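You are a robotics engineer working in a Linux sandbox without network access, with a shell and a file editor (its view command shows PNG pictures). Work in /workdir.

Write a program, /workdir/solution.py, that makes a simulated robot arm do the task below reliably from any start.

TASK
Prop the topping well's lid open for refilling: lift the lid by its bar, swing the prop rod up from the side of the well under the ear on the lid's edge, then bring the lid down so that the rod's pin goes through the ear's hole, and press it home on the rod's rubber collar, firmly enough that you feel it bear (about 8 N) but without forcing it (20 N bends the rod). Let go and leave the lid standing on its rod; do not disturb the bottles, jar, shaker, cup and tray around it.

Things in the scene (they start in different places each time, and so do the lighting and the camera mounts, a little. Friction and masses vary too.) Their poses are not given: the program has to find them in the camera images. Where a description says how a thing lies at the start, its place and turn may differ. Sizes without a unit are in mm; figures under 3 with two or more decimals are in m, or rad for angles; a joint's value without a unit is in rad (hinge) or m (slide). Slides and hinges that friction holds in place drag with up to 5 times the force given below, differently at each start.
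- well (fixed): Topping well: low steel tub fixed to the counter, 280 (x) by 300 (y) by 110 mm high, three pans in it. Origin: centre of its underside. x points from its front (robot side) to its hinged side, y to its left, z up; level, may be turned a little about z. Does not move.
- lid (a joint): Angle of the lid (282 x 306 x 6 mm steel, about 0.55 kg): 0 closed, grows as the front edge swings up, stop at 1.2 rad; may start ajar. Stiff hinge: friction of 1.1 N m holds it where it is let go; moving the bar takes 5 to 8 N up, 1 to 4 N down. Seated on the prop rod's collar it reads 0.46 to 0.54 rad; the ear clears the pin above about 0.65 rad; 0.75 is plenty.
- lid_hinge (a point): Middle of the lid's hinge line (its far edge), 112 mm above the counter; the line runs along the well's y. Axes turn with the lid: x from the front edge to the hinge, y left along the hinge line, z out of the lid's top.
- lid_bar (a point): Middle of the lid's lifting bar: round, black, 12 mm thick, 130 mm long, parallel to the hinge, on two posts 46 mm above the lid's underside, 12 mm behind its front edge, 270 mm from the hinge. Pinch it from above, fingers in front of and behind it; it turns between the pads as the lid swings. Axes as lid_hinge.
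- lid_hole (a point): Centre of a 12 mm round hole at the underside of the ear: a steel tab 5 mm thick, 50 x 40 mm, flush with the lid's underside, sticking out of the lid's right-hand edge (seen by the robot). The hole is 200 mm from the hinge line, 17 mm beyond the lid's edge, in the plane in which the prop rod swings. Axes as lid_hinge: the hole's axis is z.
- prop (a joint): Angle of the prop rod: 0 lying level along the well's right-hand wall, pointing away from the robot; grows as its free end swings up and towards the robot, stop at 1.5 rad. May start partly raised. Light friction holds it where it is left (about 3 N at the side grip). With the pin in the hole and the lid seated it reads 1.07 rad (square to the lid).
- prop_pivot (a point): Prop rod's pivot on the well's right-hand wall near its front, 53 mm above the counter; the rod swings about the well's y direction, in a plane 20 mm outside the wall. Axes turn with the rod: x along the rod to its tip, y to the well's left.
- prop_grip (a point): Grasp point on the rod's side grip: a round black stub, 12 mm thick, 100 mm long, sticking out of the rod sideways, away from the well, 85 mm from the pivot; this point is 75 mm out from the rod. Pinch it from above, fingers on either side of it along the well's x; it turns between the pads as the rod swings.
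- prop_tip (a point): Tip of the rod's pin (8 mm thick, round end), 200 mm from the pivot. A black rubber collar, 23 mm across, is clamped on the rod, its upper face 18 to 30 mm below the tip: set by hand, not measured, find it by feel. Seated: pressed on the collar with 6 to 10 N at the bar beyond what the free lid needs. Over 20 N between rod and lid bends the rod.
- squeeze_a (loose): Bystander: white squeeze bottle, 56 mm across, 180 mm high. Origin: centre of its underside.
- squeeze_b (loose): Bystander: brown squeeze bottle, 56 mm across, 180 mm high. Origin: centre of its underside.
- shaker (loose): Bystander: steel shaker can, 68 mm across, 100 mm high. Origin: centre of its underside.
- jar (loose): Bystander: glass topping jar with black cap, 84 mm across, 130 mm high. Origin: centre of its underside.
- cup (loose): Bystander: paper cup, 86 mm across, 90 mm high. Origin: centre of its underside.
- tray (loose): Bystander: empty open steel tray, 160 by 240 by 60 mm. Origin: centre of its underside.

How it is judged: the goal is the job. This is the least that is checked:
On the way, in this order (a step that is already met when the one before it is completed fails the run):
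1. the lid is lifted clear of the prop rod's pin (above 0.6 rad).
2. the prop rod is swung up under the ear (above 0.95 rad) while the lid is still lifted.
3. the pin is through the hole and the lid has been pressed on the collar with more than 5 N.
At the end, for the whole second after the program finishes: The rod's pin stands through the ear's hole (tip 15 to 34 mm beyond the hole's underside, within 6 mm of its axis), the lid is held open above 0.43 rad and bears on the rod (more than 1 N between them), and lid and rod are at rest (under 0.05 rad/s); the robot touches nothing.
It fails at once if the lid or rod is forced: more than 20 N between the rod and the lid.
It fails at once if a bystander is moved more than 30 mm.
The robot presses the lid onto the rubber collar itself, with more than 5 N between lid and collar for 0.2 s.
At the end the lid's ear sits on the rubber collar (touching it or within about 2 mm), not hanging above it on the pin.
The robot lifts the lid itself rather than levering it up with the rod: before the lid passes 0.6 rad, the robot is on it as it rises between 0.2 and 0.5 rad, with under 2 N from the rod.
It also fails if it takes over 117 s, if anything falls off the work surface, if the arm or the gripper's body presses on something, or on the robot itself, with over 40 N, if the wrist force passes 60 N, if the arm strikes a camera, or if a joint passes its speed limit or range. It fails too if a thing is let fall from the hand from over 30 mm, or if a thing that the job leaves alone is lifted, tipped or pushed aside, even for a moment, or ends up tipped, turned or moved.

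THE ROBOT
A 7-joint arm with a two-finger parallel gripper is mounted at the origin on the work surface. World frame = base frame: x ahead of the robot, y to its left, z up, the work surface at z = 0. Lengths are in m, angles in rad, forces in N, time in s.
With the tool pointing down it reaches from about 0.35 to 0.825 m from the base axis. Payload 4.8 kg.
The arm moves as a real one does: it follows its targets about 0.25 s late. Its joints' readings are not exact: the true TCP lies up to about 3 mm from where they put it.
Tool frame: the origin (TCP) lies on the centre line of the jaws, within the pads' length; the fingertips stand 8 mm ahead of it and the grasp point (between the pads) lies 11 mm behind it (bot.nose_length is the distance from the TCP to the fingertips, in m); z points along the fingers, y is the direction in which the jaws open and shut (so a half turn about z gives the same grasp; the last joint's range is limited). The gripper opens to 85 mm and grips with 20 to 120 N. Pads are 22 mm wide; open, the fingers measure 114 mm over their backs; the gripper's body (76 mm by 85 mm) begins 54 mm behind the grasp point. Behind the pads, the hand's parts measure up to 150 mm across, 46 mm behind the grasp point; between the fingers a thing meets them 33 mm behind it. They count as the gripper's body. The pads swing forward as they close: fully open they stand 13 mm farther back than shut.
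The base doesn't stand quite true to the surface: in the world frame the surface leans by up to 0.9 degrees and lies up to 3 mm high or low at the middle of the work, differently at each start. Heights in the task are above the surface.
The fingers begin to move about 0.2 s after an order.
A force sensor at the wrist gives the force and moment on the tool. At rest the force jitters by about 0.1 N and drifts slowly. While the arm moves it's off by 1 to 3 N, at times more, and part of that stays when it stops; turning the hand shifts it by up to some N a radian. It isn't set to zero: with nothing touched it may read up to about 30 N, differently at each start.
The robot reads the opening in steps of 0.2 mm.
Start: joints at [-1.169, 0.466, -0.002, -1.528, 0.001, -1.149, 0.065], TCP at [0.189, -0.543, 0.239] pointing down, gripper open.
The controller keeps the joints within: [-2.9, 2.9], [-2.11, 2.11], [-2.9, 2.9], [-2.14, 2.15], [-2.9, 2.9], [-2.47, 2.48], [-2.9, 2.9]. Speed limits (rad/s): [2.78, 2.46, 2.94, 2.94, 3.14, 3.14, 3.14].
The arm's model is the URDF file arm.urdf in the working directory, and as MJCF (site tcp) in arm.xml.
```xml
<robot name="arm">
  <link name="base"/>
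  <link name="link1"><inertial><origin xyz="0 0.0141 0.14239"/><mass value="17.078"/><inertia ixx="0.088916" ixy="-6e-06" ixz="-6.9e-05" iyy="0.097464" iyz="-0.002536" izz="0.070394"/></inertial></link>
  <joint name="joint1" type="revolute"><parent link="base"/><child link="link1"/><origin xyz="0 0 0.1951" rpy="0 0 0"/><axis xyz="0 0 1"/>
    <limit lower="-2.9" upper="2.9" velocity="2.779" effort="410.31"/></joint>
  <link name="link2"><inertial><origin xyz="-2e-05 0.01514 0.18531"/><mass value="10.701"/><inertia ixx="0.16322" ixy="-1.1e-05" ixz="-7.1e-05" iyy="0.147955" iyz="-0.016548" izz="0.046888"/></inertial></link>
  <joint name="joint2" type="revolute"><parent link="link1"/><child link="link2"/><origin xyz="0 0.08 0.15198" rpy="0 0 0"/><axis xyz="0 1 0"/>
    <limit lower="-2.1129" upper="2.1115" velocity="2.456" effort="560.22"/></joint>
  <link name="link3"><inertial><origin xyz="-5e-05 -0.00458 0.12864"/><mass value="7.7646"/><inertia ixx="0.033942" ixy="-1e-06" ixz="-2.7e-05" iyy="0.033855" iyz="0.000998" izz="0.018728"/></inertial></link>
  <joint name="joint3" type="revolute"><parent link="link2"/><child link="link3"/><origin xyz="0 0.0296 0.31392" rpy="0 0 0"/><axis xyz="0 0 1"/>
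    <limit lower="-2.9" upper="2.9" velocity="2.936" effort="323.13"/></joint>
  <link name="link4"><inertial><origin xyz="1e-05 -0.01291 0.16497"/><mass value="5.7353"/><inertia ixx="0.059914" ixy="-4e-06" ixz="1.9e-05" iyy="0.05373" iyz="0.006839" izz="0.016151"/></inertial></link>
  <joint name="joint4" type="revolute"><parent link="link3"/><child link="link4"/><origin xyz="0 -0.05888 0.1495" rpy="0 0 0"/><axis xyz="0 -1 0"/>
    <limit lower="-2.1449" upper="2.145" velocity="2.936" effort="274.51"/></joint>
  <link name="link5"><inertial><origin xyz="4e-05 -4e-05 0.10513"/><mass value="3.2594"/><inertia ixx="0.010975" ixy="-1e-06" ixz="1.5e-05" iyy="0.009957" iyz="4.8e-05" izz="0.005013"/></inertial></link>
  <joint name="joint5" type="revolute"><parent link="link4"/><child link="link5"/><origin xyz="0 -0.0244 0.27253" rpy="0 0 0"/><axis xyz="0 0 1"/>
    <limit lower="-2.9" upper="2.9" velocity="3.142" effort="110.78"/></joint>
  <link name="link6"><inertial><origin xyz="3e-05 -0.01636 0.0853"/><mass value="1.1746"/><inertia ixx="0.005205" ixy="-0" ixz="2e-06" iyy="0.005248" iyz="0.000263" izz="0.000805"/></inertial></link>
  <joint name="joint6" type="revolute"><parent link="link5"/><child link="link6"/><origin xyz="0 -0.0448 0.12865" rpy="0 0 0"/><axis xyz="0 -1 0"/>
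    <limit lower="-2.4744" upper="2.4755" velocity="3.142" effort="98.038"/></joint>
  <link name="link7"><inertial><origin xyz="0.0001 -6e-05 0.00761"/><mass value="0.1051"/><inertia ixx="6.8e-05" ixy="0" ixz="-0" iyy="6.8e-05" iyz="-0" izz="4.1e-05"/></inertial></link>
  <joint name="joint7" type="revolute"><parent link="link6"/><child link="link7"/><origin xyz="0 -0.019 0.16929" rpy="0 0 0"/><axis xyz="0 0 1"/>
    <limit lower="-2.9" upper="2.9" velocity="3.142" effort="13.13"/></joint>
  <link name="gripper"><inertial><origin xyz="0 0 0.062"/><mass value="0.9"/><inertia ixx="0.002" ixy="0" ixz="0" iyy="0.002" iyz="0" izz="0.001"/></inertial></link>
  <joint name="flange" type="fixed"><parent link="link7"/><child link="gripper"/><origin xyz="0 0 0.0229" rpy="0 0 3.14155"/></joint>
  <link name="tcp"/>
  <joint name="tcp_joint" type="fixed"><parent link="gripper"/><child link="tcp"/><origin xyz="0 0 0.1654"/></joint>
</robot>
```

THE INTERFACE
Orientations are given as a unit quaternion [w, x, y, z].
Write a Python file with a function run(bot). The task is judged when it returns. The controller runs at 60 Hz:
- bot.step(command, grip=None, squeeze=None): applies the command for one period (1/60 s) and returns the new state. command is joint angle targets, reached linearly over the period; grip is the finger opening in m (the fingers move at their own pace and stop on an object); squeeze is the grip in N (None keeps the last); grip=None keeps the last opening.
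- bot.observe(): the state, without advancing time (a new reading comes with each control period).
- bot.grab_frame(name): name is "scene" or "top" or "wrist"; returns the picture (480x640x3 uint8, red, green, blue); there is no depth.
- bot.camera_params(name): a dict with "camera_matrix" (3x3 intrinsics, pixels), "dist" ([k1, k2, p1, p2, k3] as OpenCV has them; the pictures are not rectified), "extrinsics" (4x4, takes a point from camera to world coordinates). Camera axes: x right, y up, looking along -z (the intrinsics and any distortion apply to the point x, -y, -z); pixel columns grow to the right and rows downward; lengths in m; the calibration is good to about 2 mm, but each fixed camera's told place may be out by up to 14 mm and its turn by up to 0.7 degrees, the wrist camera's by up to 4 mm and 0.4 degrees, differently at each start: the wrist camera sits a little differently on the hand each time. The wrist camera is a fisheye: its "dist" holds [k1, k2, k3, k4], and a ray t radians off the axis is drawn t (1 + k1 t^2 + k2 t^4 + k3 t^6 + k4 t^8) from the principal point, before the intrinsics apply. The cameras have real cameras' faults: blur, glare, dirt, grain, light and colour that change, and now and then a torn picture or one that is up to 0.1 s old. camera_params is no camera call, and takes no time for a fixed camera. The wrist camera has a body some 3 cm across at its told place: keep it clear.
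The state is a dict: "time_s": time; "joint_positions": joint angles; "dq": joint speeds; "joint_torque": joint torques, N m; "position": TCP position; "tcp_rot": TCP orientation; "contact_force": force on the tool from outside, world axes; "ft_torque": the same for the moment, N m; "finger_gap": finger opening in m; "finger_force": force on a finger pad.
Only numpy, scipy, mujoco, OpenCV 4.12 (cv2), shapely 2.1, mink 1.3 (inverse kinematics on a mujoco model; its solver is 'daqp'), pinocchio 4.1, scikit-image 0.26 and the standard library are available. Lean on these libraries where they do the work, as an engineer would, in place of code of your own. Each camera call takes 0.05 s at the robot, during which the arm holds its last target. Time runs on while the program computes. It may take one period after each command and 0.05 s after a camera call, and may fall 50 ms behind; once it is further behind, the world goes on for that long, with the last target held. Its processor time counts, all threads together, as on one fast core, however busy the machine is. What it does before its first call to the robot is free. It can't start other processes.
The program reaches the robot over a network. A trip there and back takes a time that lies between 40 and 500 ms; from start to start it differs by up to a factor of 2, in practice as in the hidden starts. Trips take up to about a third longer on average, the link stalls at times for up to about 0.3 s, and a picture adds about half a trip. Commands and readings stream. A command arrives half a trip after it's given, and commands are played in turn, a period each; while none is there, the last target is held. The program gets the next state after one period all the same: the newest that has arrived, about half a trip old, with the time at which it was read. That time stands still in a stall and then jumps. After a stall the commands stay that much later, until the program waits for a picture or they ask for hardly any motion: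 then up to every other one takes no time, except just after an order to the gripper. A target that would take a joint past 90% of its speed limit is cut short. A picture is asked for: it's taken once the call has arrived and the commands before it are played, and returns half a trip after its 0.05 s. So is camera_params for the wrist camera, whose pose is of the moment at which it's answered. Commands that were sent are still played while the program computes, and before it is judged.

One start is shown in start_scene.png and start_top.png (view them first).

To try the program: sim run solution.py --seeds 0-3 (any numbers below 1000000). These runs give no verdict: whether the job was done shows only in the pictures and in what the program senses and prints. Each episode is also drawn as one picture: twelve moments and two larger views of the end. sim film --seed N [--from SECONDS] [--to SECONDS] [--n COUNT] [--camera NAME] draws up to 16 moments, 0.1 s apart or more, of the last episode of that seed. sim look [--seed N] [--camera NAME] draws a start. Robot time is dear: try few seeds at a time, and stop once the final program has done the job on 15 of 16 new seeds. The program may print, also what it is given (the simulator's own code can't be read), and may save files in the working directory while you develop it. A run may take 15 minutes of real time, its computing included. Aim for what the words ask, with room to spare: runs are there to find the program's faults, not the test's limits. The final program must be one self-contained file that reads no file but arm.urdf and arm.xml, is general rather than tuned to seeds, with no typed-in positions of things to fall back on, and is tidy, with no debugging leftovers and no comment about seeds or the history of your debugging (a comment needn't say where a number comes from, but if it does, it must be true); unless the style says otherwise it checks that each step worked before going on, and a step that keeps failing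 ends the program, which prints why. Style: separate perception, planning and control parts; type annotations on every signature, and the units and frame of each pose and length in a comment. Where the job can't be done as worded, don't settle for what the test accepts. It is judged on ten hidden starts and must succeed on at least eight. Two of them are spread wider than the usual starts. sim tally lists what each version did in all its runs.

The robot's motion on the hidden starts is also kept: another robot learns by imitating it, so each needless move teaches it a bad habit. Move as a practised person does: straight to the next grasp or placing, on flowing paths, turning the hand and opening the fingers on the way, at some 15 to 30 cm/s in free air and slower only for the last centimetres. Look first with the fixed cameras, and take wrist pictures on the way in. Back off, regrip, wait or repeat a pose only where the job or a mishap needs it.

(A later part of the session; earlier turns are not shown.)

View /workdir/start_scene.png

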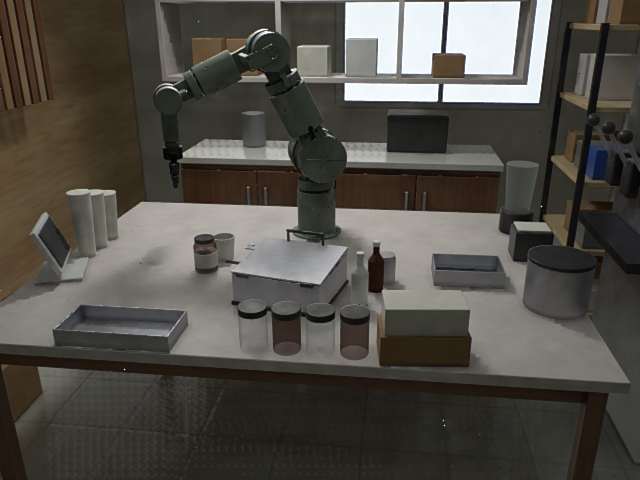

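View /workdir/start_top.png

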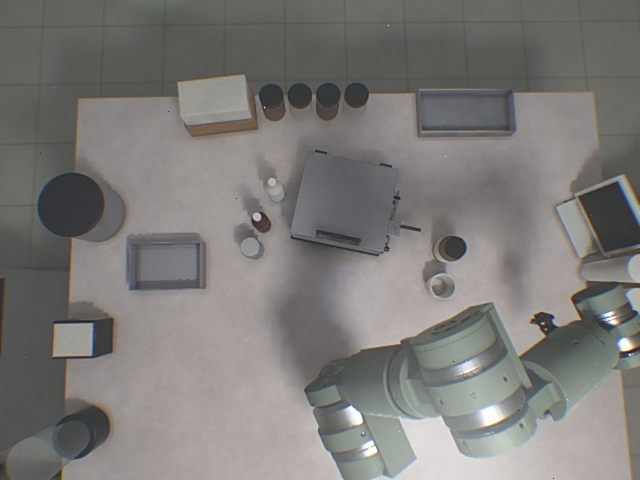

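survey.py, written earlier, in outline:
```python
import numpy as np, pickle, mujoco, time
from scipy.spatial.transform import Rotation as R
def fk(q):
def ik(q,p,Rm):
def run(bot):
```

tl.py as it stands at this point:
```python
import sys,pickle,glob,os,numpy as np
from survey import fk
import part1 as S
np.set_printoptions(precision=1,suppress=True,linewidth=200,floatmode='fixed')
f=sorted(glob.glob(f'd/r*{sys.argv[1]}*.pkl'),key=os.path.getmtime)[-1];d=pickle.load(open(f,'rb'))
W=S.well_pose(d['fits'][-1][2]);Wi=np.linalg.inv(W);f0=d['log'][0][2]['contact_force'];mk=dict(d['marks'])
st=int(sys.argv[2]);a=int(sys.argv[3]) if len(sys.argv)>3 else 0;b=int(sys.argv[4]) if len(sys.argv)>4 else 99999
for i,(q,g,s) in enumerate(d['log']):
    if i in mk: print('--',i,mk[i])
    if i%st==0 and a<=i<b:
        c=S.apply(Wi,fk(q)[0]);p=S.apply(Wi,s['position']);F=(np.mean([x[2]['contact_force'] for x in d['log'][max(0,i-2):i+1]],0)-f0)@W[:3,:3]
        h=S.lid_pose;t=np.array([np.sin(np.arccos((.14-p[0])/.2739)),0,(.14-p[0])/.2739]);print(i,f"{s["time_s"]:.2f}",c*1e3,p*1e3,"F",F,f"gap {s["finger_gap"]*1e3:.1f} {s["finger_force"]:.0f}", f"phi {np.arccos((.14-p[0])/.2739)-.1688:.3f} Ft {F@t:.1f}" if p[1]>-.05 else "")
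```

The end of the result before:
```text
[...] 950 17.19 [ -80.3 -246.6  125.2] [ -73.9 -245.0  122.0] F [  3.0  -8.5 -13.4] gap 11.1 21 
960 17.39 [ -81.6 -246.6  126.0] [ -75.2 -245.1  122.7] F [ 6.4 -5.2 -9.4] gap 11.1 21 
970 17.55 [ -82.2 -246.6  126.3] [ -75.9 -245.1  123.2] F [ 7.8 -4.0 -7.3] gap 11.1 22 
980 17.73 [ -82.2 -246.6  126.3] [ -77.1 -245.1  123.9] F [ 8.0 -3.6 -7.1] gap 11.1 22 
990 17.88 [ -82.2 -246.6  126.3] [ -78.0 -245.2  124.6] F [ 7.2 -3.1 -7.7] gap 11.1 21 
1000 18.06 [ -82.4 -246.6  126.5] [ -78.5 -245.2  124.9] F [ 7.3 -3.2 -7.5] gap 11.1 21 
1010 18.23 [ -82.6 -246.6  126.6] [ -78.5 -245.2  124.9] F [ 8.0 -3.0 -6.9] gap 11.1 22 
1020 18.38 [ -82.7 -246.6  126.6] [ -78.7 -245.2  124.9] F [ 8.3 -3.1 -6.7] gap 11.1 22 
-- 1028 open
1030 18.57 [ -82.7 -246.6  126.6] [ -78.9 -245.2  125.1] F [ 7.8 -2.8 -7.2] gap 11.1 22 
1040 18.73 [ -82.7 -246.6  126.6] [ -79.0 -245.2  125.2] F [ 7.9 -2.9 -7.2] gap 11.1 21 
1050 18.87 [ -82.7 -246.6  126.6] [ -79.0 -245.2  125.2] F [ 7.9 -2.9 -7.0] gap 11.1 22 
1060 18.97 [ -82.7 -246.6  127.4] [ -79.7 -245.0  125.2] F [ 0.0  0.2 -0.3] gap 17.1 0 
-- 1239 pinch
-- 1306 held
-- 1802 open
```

```bash
cd /workdir; cat > t9.py <<'E'
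import pickle,glob,numpy as np,mujoco,sys
from survey import m,d as md
from scipy.signal import lsim
from scipy.ndimage import minimum_filter1d,label
np.set_printoptions(precision=1,suppress=True,linewidth=220,floatmode='fixed')
for f in sorted(glob.glob('d/r*.pkl')):
    d=pickle.load(open(f,'rb'));L=d['log'];S=[x[2] for x in L]
    M=np.array([s['joint_positions'] for s in S]);V=np.array([s['dq'] for s in S]);F=np.array([s['contact_force'] for s in S]);F-=F[0];T=[]
    for s in S:
        md.qpos[:]=s['joint_positions'];md.qvel[:]=0;mujoco.mj_forward(m,md);T.append(s['joint_torque']-md.qfrc_bias)
    T=np.array(T);fn=np.linalg.norm(F,axis=1)
    print(f,'Fc',np.array([np.median(np.abs(T[(np.abs(V[:,j])>.004)&(np.abs(V[:,j])<.02)&(fn<2)&(np.abs(V).max(1)<.05),j])) for j in range(7)]))
    pk=[0]+[p[3] for p in d['pics'] if p[3]>0]+[len(L)];X=[[] for j in range(7)]
    for a,b in zip(pk[:-1],pk[1:]):
        if b-a<100: continue
        Q=np.array([x[0] for x in L[a:b]]);t=np.array([s['time_s'] for s in S[a:b]]);tc=np.arange(len(Q))/60;t=t-np.median(t-tc)
        Qf=np.array([lsim(([1],[1/64,.25,1]),Q[:,j]-Q[0,j],tc)[1]+Q[0,j] for j in range(7)]).T
        ref=lambda dl:np.array([np.interp(t-dl,tc,Qf[:,j]) for j in range(7)]).T
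        lab,n=label(minimum_filter1d(fn[a:b],9)>12)
        for k in range(1,n+1):
            w=lab==k
            if w.sum()<50: continue
            def fit(dl,j):
                r=ref(dl)[:,j];e=r-M[a:b,j];rv=np.interp(t-dl,tc,np.gradient(Qf[:,j])*60);A=np.c_[e,rv-V[a:b,j],np.ones(b-a)][w];c,*_=np.linalg.lstsq(A,T[a:b,j][w]);return c,np.std(A@c-T[a:b,j][w]),np.std(T[a:b,j][w])
            dl=min(np.arange(.1,.5,.004),key=lambda x:sum(fit(x,j)[1]/fit(x,j)[2] for j in(0,1,3,5)))
            print('  ',round(dl,3),w.sum(),*[f'j{j+1}:{fit(dl,j)[0][0]:.0f},{fit(dl,j)[0][1]:.0f}({fit(dl,j)[1]/fit(dl,j)[2]:.2f})' for j in range(7)])
E
python t9.py 2>&1 | grep -v -i warn | grep -v 'ret ='; python tl.py 343226 20 330 1100 | awk '!/gap 44.0/';  python tl.py 342084 20 330 1100 | awk '!/gap 44.0/'
```

```text
  return _methods._mean(a, axis=axis, dtype=dtype,
d/r334565_18752.pkl Fc [25.8 30.6 13.6 22.2  8.5  5.7  0.7]
   0.356 80 j1:7619,21(0.05) j2:7345,493(0.02) j3:-13,-0(1.00) j4:3256,168(0.03) j5:1517,31(0.11) j6:1150,24(0.01) j7:393,-1(0.03)
   0.368 121 j1:5697,388(0.09) j2:8663,564(0.05) j3:22,1(0.96) j4:3307,-81(0.11) j5:1537,20(0.10) j6:1253,19(0.03) j7:428,2(0.11)
d/r340008_18774.pkl Fc [20.5 31.4  1.4 23.5  7.6  5.4  0.7]
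   0.204 57 j1:5963,475(0.08) j2:7557,521(0.12) j3:4388,133(0.08) j4:3055,126(0.60) j5:1346,-18(0.52) j6:1113,14(0.17) j7:397,1(0.02)
   0.204 102 j1:5184,307(0.09) j2:8368,443(0.11) j3:-66,-1(0.71) j4:2812,-54(0.14) j5:3284,3(0.38) j6:1183,32(0.31) j7:299,-0(0.16)
   0.196 100 j1:5752,468(0.06) j2:6163,420(0.15) j3:4471,115(0.09) j4:3002,67(0.30) j5:1491,21(0.08) j6:1024,29(0.30) j7:393,1(0.05)
d/r342084_18776.pkl Fc [20.3 31.8 13.3 22.1  7.6  5.7  0.7]
   0.264 157 j1:3350,267(0.37) j2:6568,507(0.21) j3:68,0(0.91) j4:465,128(0.53) j5:1277,15(0.27) j6:-149,-30(0.97) j7:85,-10(0.74)
   0.292 201 j1:5980,497(0.08) j2:4192,593(0.29) j3:4419,44(0.23) j4:2384,71(0.64) j5:1532,13(0.11) j6:1052,20(0.09) j7:398,-5(0.13)
d/r343226_18774.pkl Fc [20.8 31.8 13.5 23.3  7.6  5.5  0.7]
   0.18 87 j1:5424,408(0.06) j2:7511,544(0.08) j3:1990,-63(0.80) j4:3368,114(0.18) j5:652,-11(0.73) j6:1243,11(0.13) j7:366,1(0.19)
d/r344499_17872.pkl Fc [20.6 32.6 13.2 22.4  7.3  5.7  0.7]
   0.256 211 j1:5504,382(0.16) j2:8813,560(0.09) j3:4036,50(0.14) j4:2543,14(0.27) j5:1364,11(0.21) j6:1343,1(0.23) j7:376,1(0.12)
   0.224 127 j1:5367,390(0.20) j2:3697,361(0.63) j3:4300,144(0.08) j4:1026,130(0.54) j5:1520,29(0.06) j6:686,-6(0.48) j7:345,0(0.24)
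d/r344499_18265.pkl Fc [22.3 29.5  nan 21.7  nan  5.8  0.7]
   0.272 110 j1:5823,415(0.06) j2:9138,694(0.07) j3:4379,141(0.07) j4:3664,-55(0.16) j5:1591,27(0.09) j6:1324,18(0.11) j7:396,-1(0.10)
d/r344499_18355.pkl Fc [20.6 31.0 13.0 22.1  7.6  5.7  0.7]
   0.268 114 j1:5835,437(0.06) j2:8410,686(0.03) j3:4402,143(0.06) j4:3827,-36(0.10) j5:1576,26(0.07) j6:1271,23(0.09) j7:401,0(0.05)
   0.256 215 j1:5621,452(0.08) j2:6408,425(0.16) j3:-79,-0(0.63) j4:2687,110(0.30) j5:1542,7(0.15) j6:1440,6(0.33) j7:396,0(0.13)
   0.24 72 j1:5777,303(0.12) j2:7710,514(0.05) j3:-36,0(1.00) j4:4284,17(0.20) j5:163,-1(0.86) j6:1204,26(0.08) j7:388,1(0.04)
   0.288 63 j1:7127,324(0.36) j2:8106,907(0.07) j3:7,-0(1.00) j4:-939,33(0.92) j5:1605,32(0.19) j6:1314,29(0.10) j7:443,6(0.07)
   0.244 56 j1:6409,281(0.23) j2:8210,460(0.06) j3:-39,0(0.99) j4:3718,42(0.09) j5:8,-1(1.00) j6:1373,28(0.05) j7:397,2(0.05)
   0.256 76 j1:6616,280(0.28) j2:8045,718(0.04) j3:-6,-0(0.99) j4:3480,182(0.16) j5:-1,3(0.98) j6:1434,26(0.08) j7:418,1(0.03)
d/r344499_18600.pkl Fc [20.6 32.9  nan 22.1  7.6  5.8  0.7]
   0.268 132 j1:4608,343(0.38) j2:8742,538(0.09) j3:1984,17(0.54) j4:2797,-44(0.18) j5:1271,3(0.18) j6:1107,-1(0.10) j7:149,2(0.50)
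   0.256 178 j1:5678,435(0.08) j2:6131,463(0.17) j3:-76,-1(0.67) j4:2507,193(0.36) j5:1523,6(0.13) j6:1219,7(0.51) j7:398,1(0.13)
   0.264 376 j1:1377,84(0.91) j2:6910,498(0.30) j3:10,-0(1.00) j4:472,93(0.81) j5:1548,17(0.18) j6:493,0(0.67) j7:11,2(0.98)
d/r344499_18706.pkl Fc [20.6 32.0  nan 22.8  7.6  5.7  0.7]
   0.268 132 j1:4608,343(0.38) j2:8742,538(0.09) j3:1984,17(0.54) j4:2797,-44(0.18) j5:1271,3(0.18) j6:1107,-1(0.10) j7:149,2(0.50)
   0.256 172 j1:5608,414(0.08) j2:5882,370(0.17) j3:-77,-1(0.66) j4:2603,158(0.31) j5:1506,5(0.13) j6:1338,23(0.51) j7:401,2(0.15)
   0.256 82 j1:4354,19(0.20) j2:4954,519(0.32) j3:-312,0(0.98) j4:1633,98(0.16) j5:2179,1(0.15) j6:1114,65(0.16) j7:-27,0(0.99)
-- 269 pinch
-- 329 held
340 6.86 [-128.1    0.3  158.4] [-128.1    0.7  158.1] F [-1.2  2.1  1.2] gap 10.9 29 phi 0.037 Ft 1.0
360 7.20 [-124.0    0.3  176.3] [-128.1    0.7  158.1] F [-1.2  2.1  1.4] gap 10.9 29 phi 0.037 Ft 1.1
380 7.51 [-114.2    0.5  204.8] [-127.5    0.8  163.5] F [ 35.0  -0.7 -15.3] gap 10.9 29 phi 0.048 Ft -7.4
400 7.87 [-105.3    0.3  219.6] [-119.4    0.8  191.4] F [ 28.9  -5.0 -17.8] gap 10.9 29 phi 0.158 Ft -7.6
420 8.19 [-90.6   0.2 245.6] [-112.7    0.5  208.4] F [  3.2   7.6 -11.0] gap 10.9 29 phi 0.227 Ft -8.9
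440 8.52 [-74.0   0.4 271.3] [-102.5    0.3  230.2] F [-23.6  13.5   2.4] gap 10.9 30 phi 0.315 Ft -8.9
460 8.86 [-55.7   0.7 295.6] [-85.9   0.6 258.5] F [-19.7   4.6   3.0] gap 10.9 30 phi 0.432 Ft -8.6
480 9.19 [-34.8   0.7 316.3] [-66.1   0.9 285.1] F [  2.0  -6.3 -12.6] gap 10.9 27 phi 0.550 Ft -8.1
500 9.53 [-25.2   0.6 324.1] [-46.0   1.0 306.4] F [ -0.7  -9.4 -10.0] gap 10.9 27 phi 0.655 Ft -7.3
-- 513 open
520 9.87 [-25.1   0.6 324.2] [-32.5   1.0 318.4] F [ -8.8 -11.2  -0.9] gap 10.9 28 phi 0.721 Ft -7.4
540 10.18 [-25.1   0.6 324.3] [-29.8   1.5 320.9] F [-0.6  0.5 -0.0] gap 20.6 0 phi 0.733 Ft -0.5
-- 736 pinch
800 14.84 [ -35.2 -245.0   50.8] [ -35.1 -244.9   51.1] F [-0.4  0.9  0.0] gap 13.2 0 
-- 808 held
820 15.16 [ -35.3 -245.0   51.8] [ -34.6 -244.9   51.1] F [0.4 1.8 3.9] gap 11.1 26 
840 15.49 [ -37.3 -245.0   65.1] [ -34.6 -244.9   51.1] F [0.4 1.9 4.1] gap 11.1 26 
860 15.86 [ -44.1 -245.0   85.1] [ -35.6 -245.0   59.4] F [ 12.4   0.1 -10.1] gap 11.1 25 
880 16.19 [ -55.1 -245.0  103.0] [ -40.4 -245.0   79.0] F [  7.0  -0.1 -10.3] gap 11.1 24 
900 16.52 [ -69.4 -245.0  117.8] [ -48.4 -245.1   95.7] F [ 9.1 -1.3 -7.7] gap 11.1 23 
920 16.86 [ -78.1 -245.0  124.1] [ -61.0 -245.1  112.0] F [ 9.1 -1.8 -6.3] gap 11.1 23 
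940 17.19 [ -79.5 -245.0  125.1] [ -72.9 -245.2  122.6] F [ 7.3 -1.8 -7.9] gap 11.1 22 
960 17.48 [ -81.5 -245.0  126.2] [ -76.0 -245.2  124.6] F [10.3 -3.1 -4.5] gap 11.1 22 
980 17.84 [ -81.5 -245.0  126.3] [ -78.2 -245.2  126.1] F [10.2 -2.9 -3.9] gap 11.1 22 
1000 18.18 [ -82.0 -245.0  126.5] [ -78.7 -245.2  126.4] F [10.6 -3.1 -3.4] gap 11.1 22 
1020 18.52 [ -82.0 -245.0  126.6] [ -79.0 -245.2  126.6] F [10.5 -3.2 -3.4] gap 11.1 22 
-- 1021 open
1040 18.84 [ -82.0 -245.0  126.6] [ -79.1 -245.2  126.7] F [10.6 -3.3 -3.4] gap 11.1 22 
-- 1228 pinch
-- 1299 held
-- 1708 open
-- 244 pinch
-- 319 held
340 6.97 [-123.2    0.4  179.5] [-126.1    0.5  172.3] F [2.1 0.6 1.5] gap 11.1 28 phi 0.070 Ft 2.0
360 7.28 [-114.5    0.5  205.5] [-126.2    0.5  172.5] F [ 7.5  1.0 -6.8] gap 11.1 27 phi 0.069 Ft -4.9
380 7.62 [-101.9    0.2  232.6] [-122.2    1.0  187.3] F [ 16.8 -34.0 -13.1] gap 10.9 27 phi 0.125 Ft -7.6
400 7.96 [-90.5  -0.9 250.8] [-112.0    1.4  214.1] F [  6.8 -27.5 -11.3] gap 11.1 27 phi 0.233 Ft -7.7
420 8.30 [-73.0  -1.4 275.8] [-102.0    1.0  235.0] F [ -9.6 -10.7  -2.9] gap 11.1 28 phi 0.319 Ft -7.1
440 8.61 [-53.5  -1.5 299.1] [-91.1   0.8 253.6] F [-17.0  -4.2   2.7] gap 11.1 28 phi 0.398 Ft -6.9
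460 8.96 [-33.4  -1.6 318.5] [-71.5   1.0 281.2] F [-12.6 -10.6   1.9] gap 11.1 27 phi 0.520 Ft -6.5
480 9.28 [-27.3  -1.9 324.2] [-52.1   1.0 302.7] F [-15.8 -12.7   6.5] gap 11.1 27 phi 0.625 Ft -6.6
-- 500 open
500 9.63 [-27.3  -1.9 324.3] [-34.9   1.0 318.6] F [-20.2 -12.8  14.3] gap 11.1 28 phi 0.709 Ft -6.4
520 9.97 [-27.3  -1.9 324.3] [-30.9   1.0 322.1] F [-10.7 -12.1   3.2] gap 11.1 27 phi 0.728 Ft -6.4
-- 724 pinch
800 15.03 [ -35.0 -244.9   45.0] [ -34.4 -245.2   45.7] F [1.4 0.6 4.4] gap 11.1 26 
-- 802 held
820 15.26 [ -35.1 -244.9   48.2] [ -34.4 -245.2   45.7] F [ 1.3 -0.1  4.2] gap 11.1 26 
840 15.71 [ -37.2 -244.8   65.7] [ -34.3 -245.2   45.7] F [1.5 0.0 4.3] gap 11.1 26 
860 16.00 [ -43.7 -244.8   85.9] [ -34.9 -245.3   47.8] F [ 28.6  -6.3 -13.9] gap 11.1 25 
880 16.35 [ -52.8 -245.0  103.1] [ -37.3 -245.1   68.8] F [ 12.0 -13.9 -12.3] gap 11.1 24 
900 16.70 [ -66.6 -245.6  118.2] [ -44.5 -244.9   88.6] F [  9.7 -29.5 -12.3] gap 11.1 23 
920 17.03 [ -75.9 -246.5  125.3] [ -55.4 -245.1  105.6] F [ 10.6 -25.6 -10.3] gap 11.1 22 
940 17.38 [ -78.2 -247.2  126.7] [ -68.5 -245.5  118.8] F [  9.8 -17.8 -10.8] gap 11.1 21 
960 17.71 [ -80.8 -247.4  128.2] [ -74.2 -245.8  123.0] F [12.4 -5.6 -8.3] gap 11.1 22 
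980 17.99 [ -81.0 -247.4  128.3] [ -76.9 -246.0  124.8] F [13.7 -1.7 -6.6] gap 11.1 22 
1000 18.36 [ -81.4 -247.4  128.5] [ -78.2 -246.0  125.6] F [13.8 -1.1 -6.0] gap 11.1 22 
1020 18.71 [ -81.7 -247.4  128.7] [ -78.5 -246.0  125.8] F [14.2 -0.8 -5.3] gap 11.1 22 
-- 1035 open
1040 19.02 [ -81.7 -247.4  128.7] [ -78.9 -246.0  126.1] F [14.0 -1.1 -5.4] gap 11.1 22 
1060 19.38 [ -81.7 -247.4  128.7] [ -79.7 -245.9  126.0] F [ 6.5 -0.5 -2.1] gap 14.6 0 
-- 1245 pinch
-- 1317 held
-- 1814 open
```

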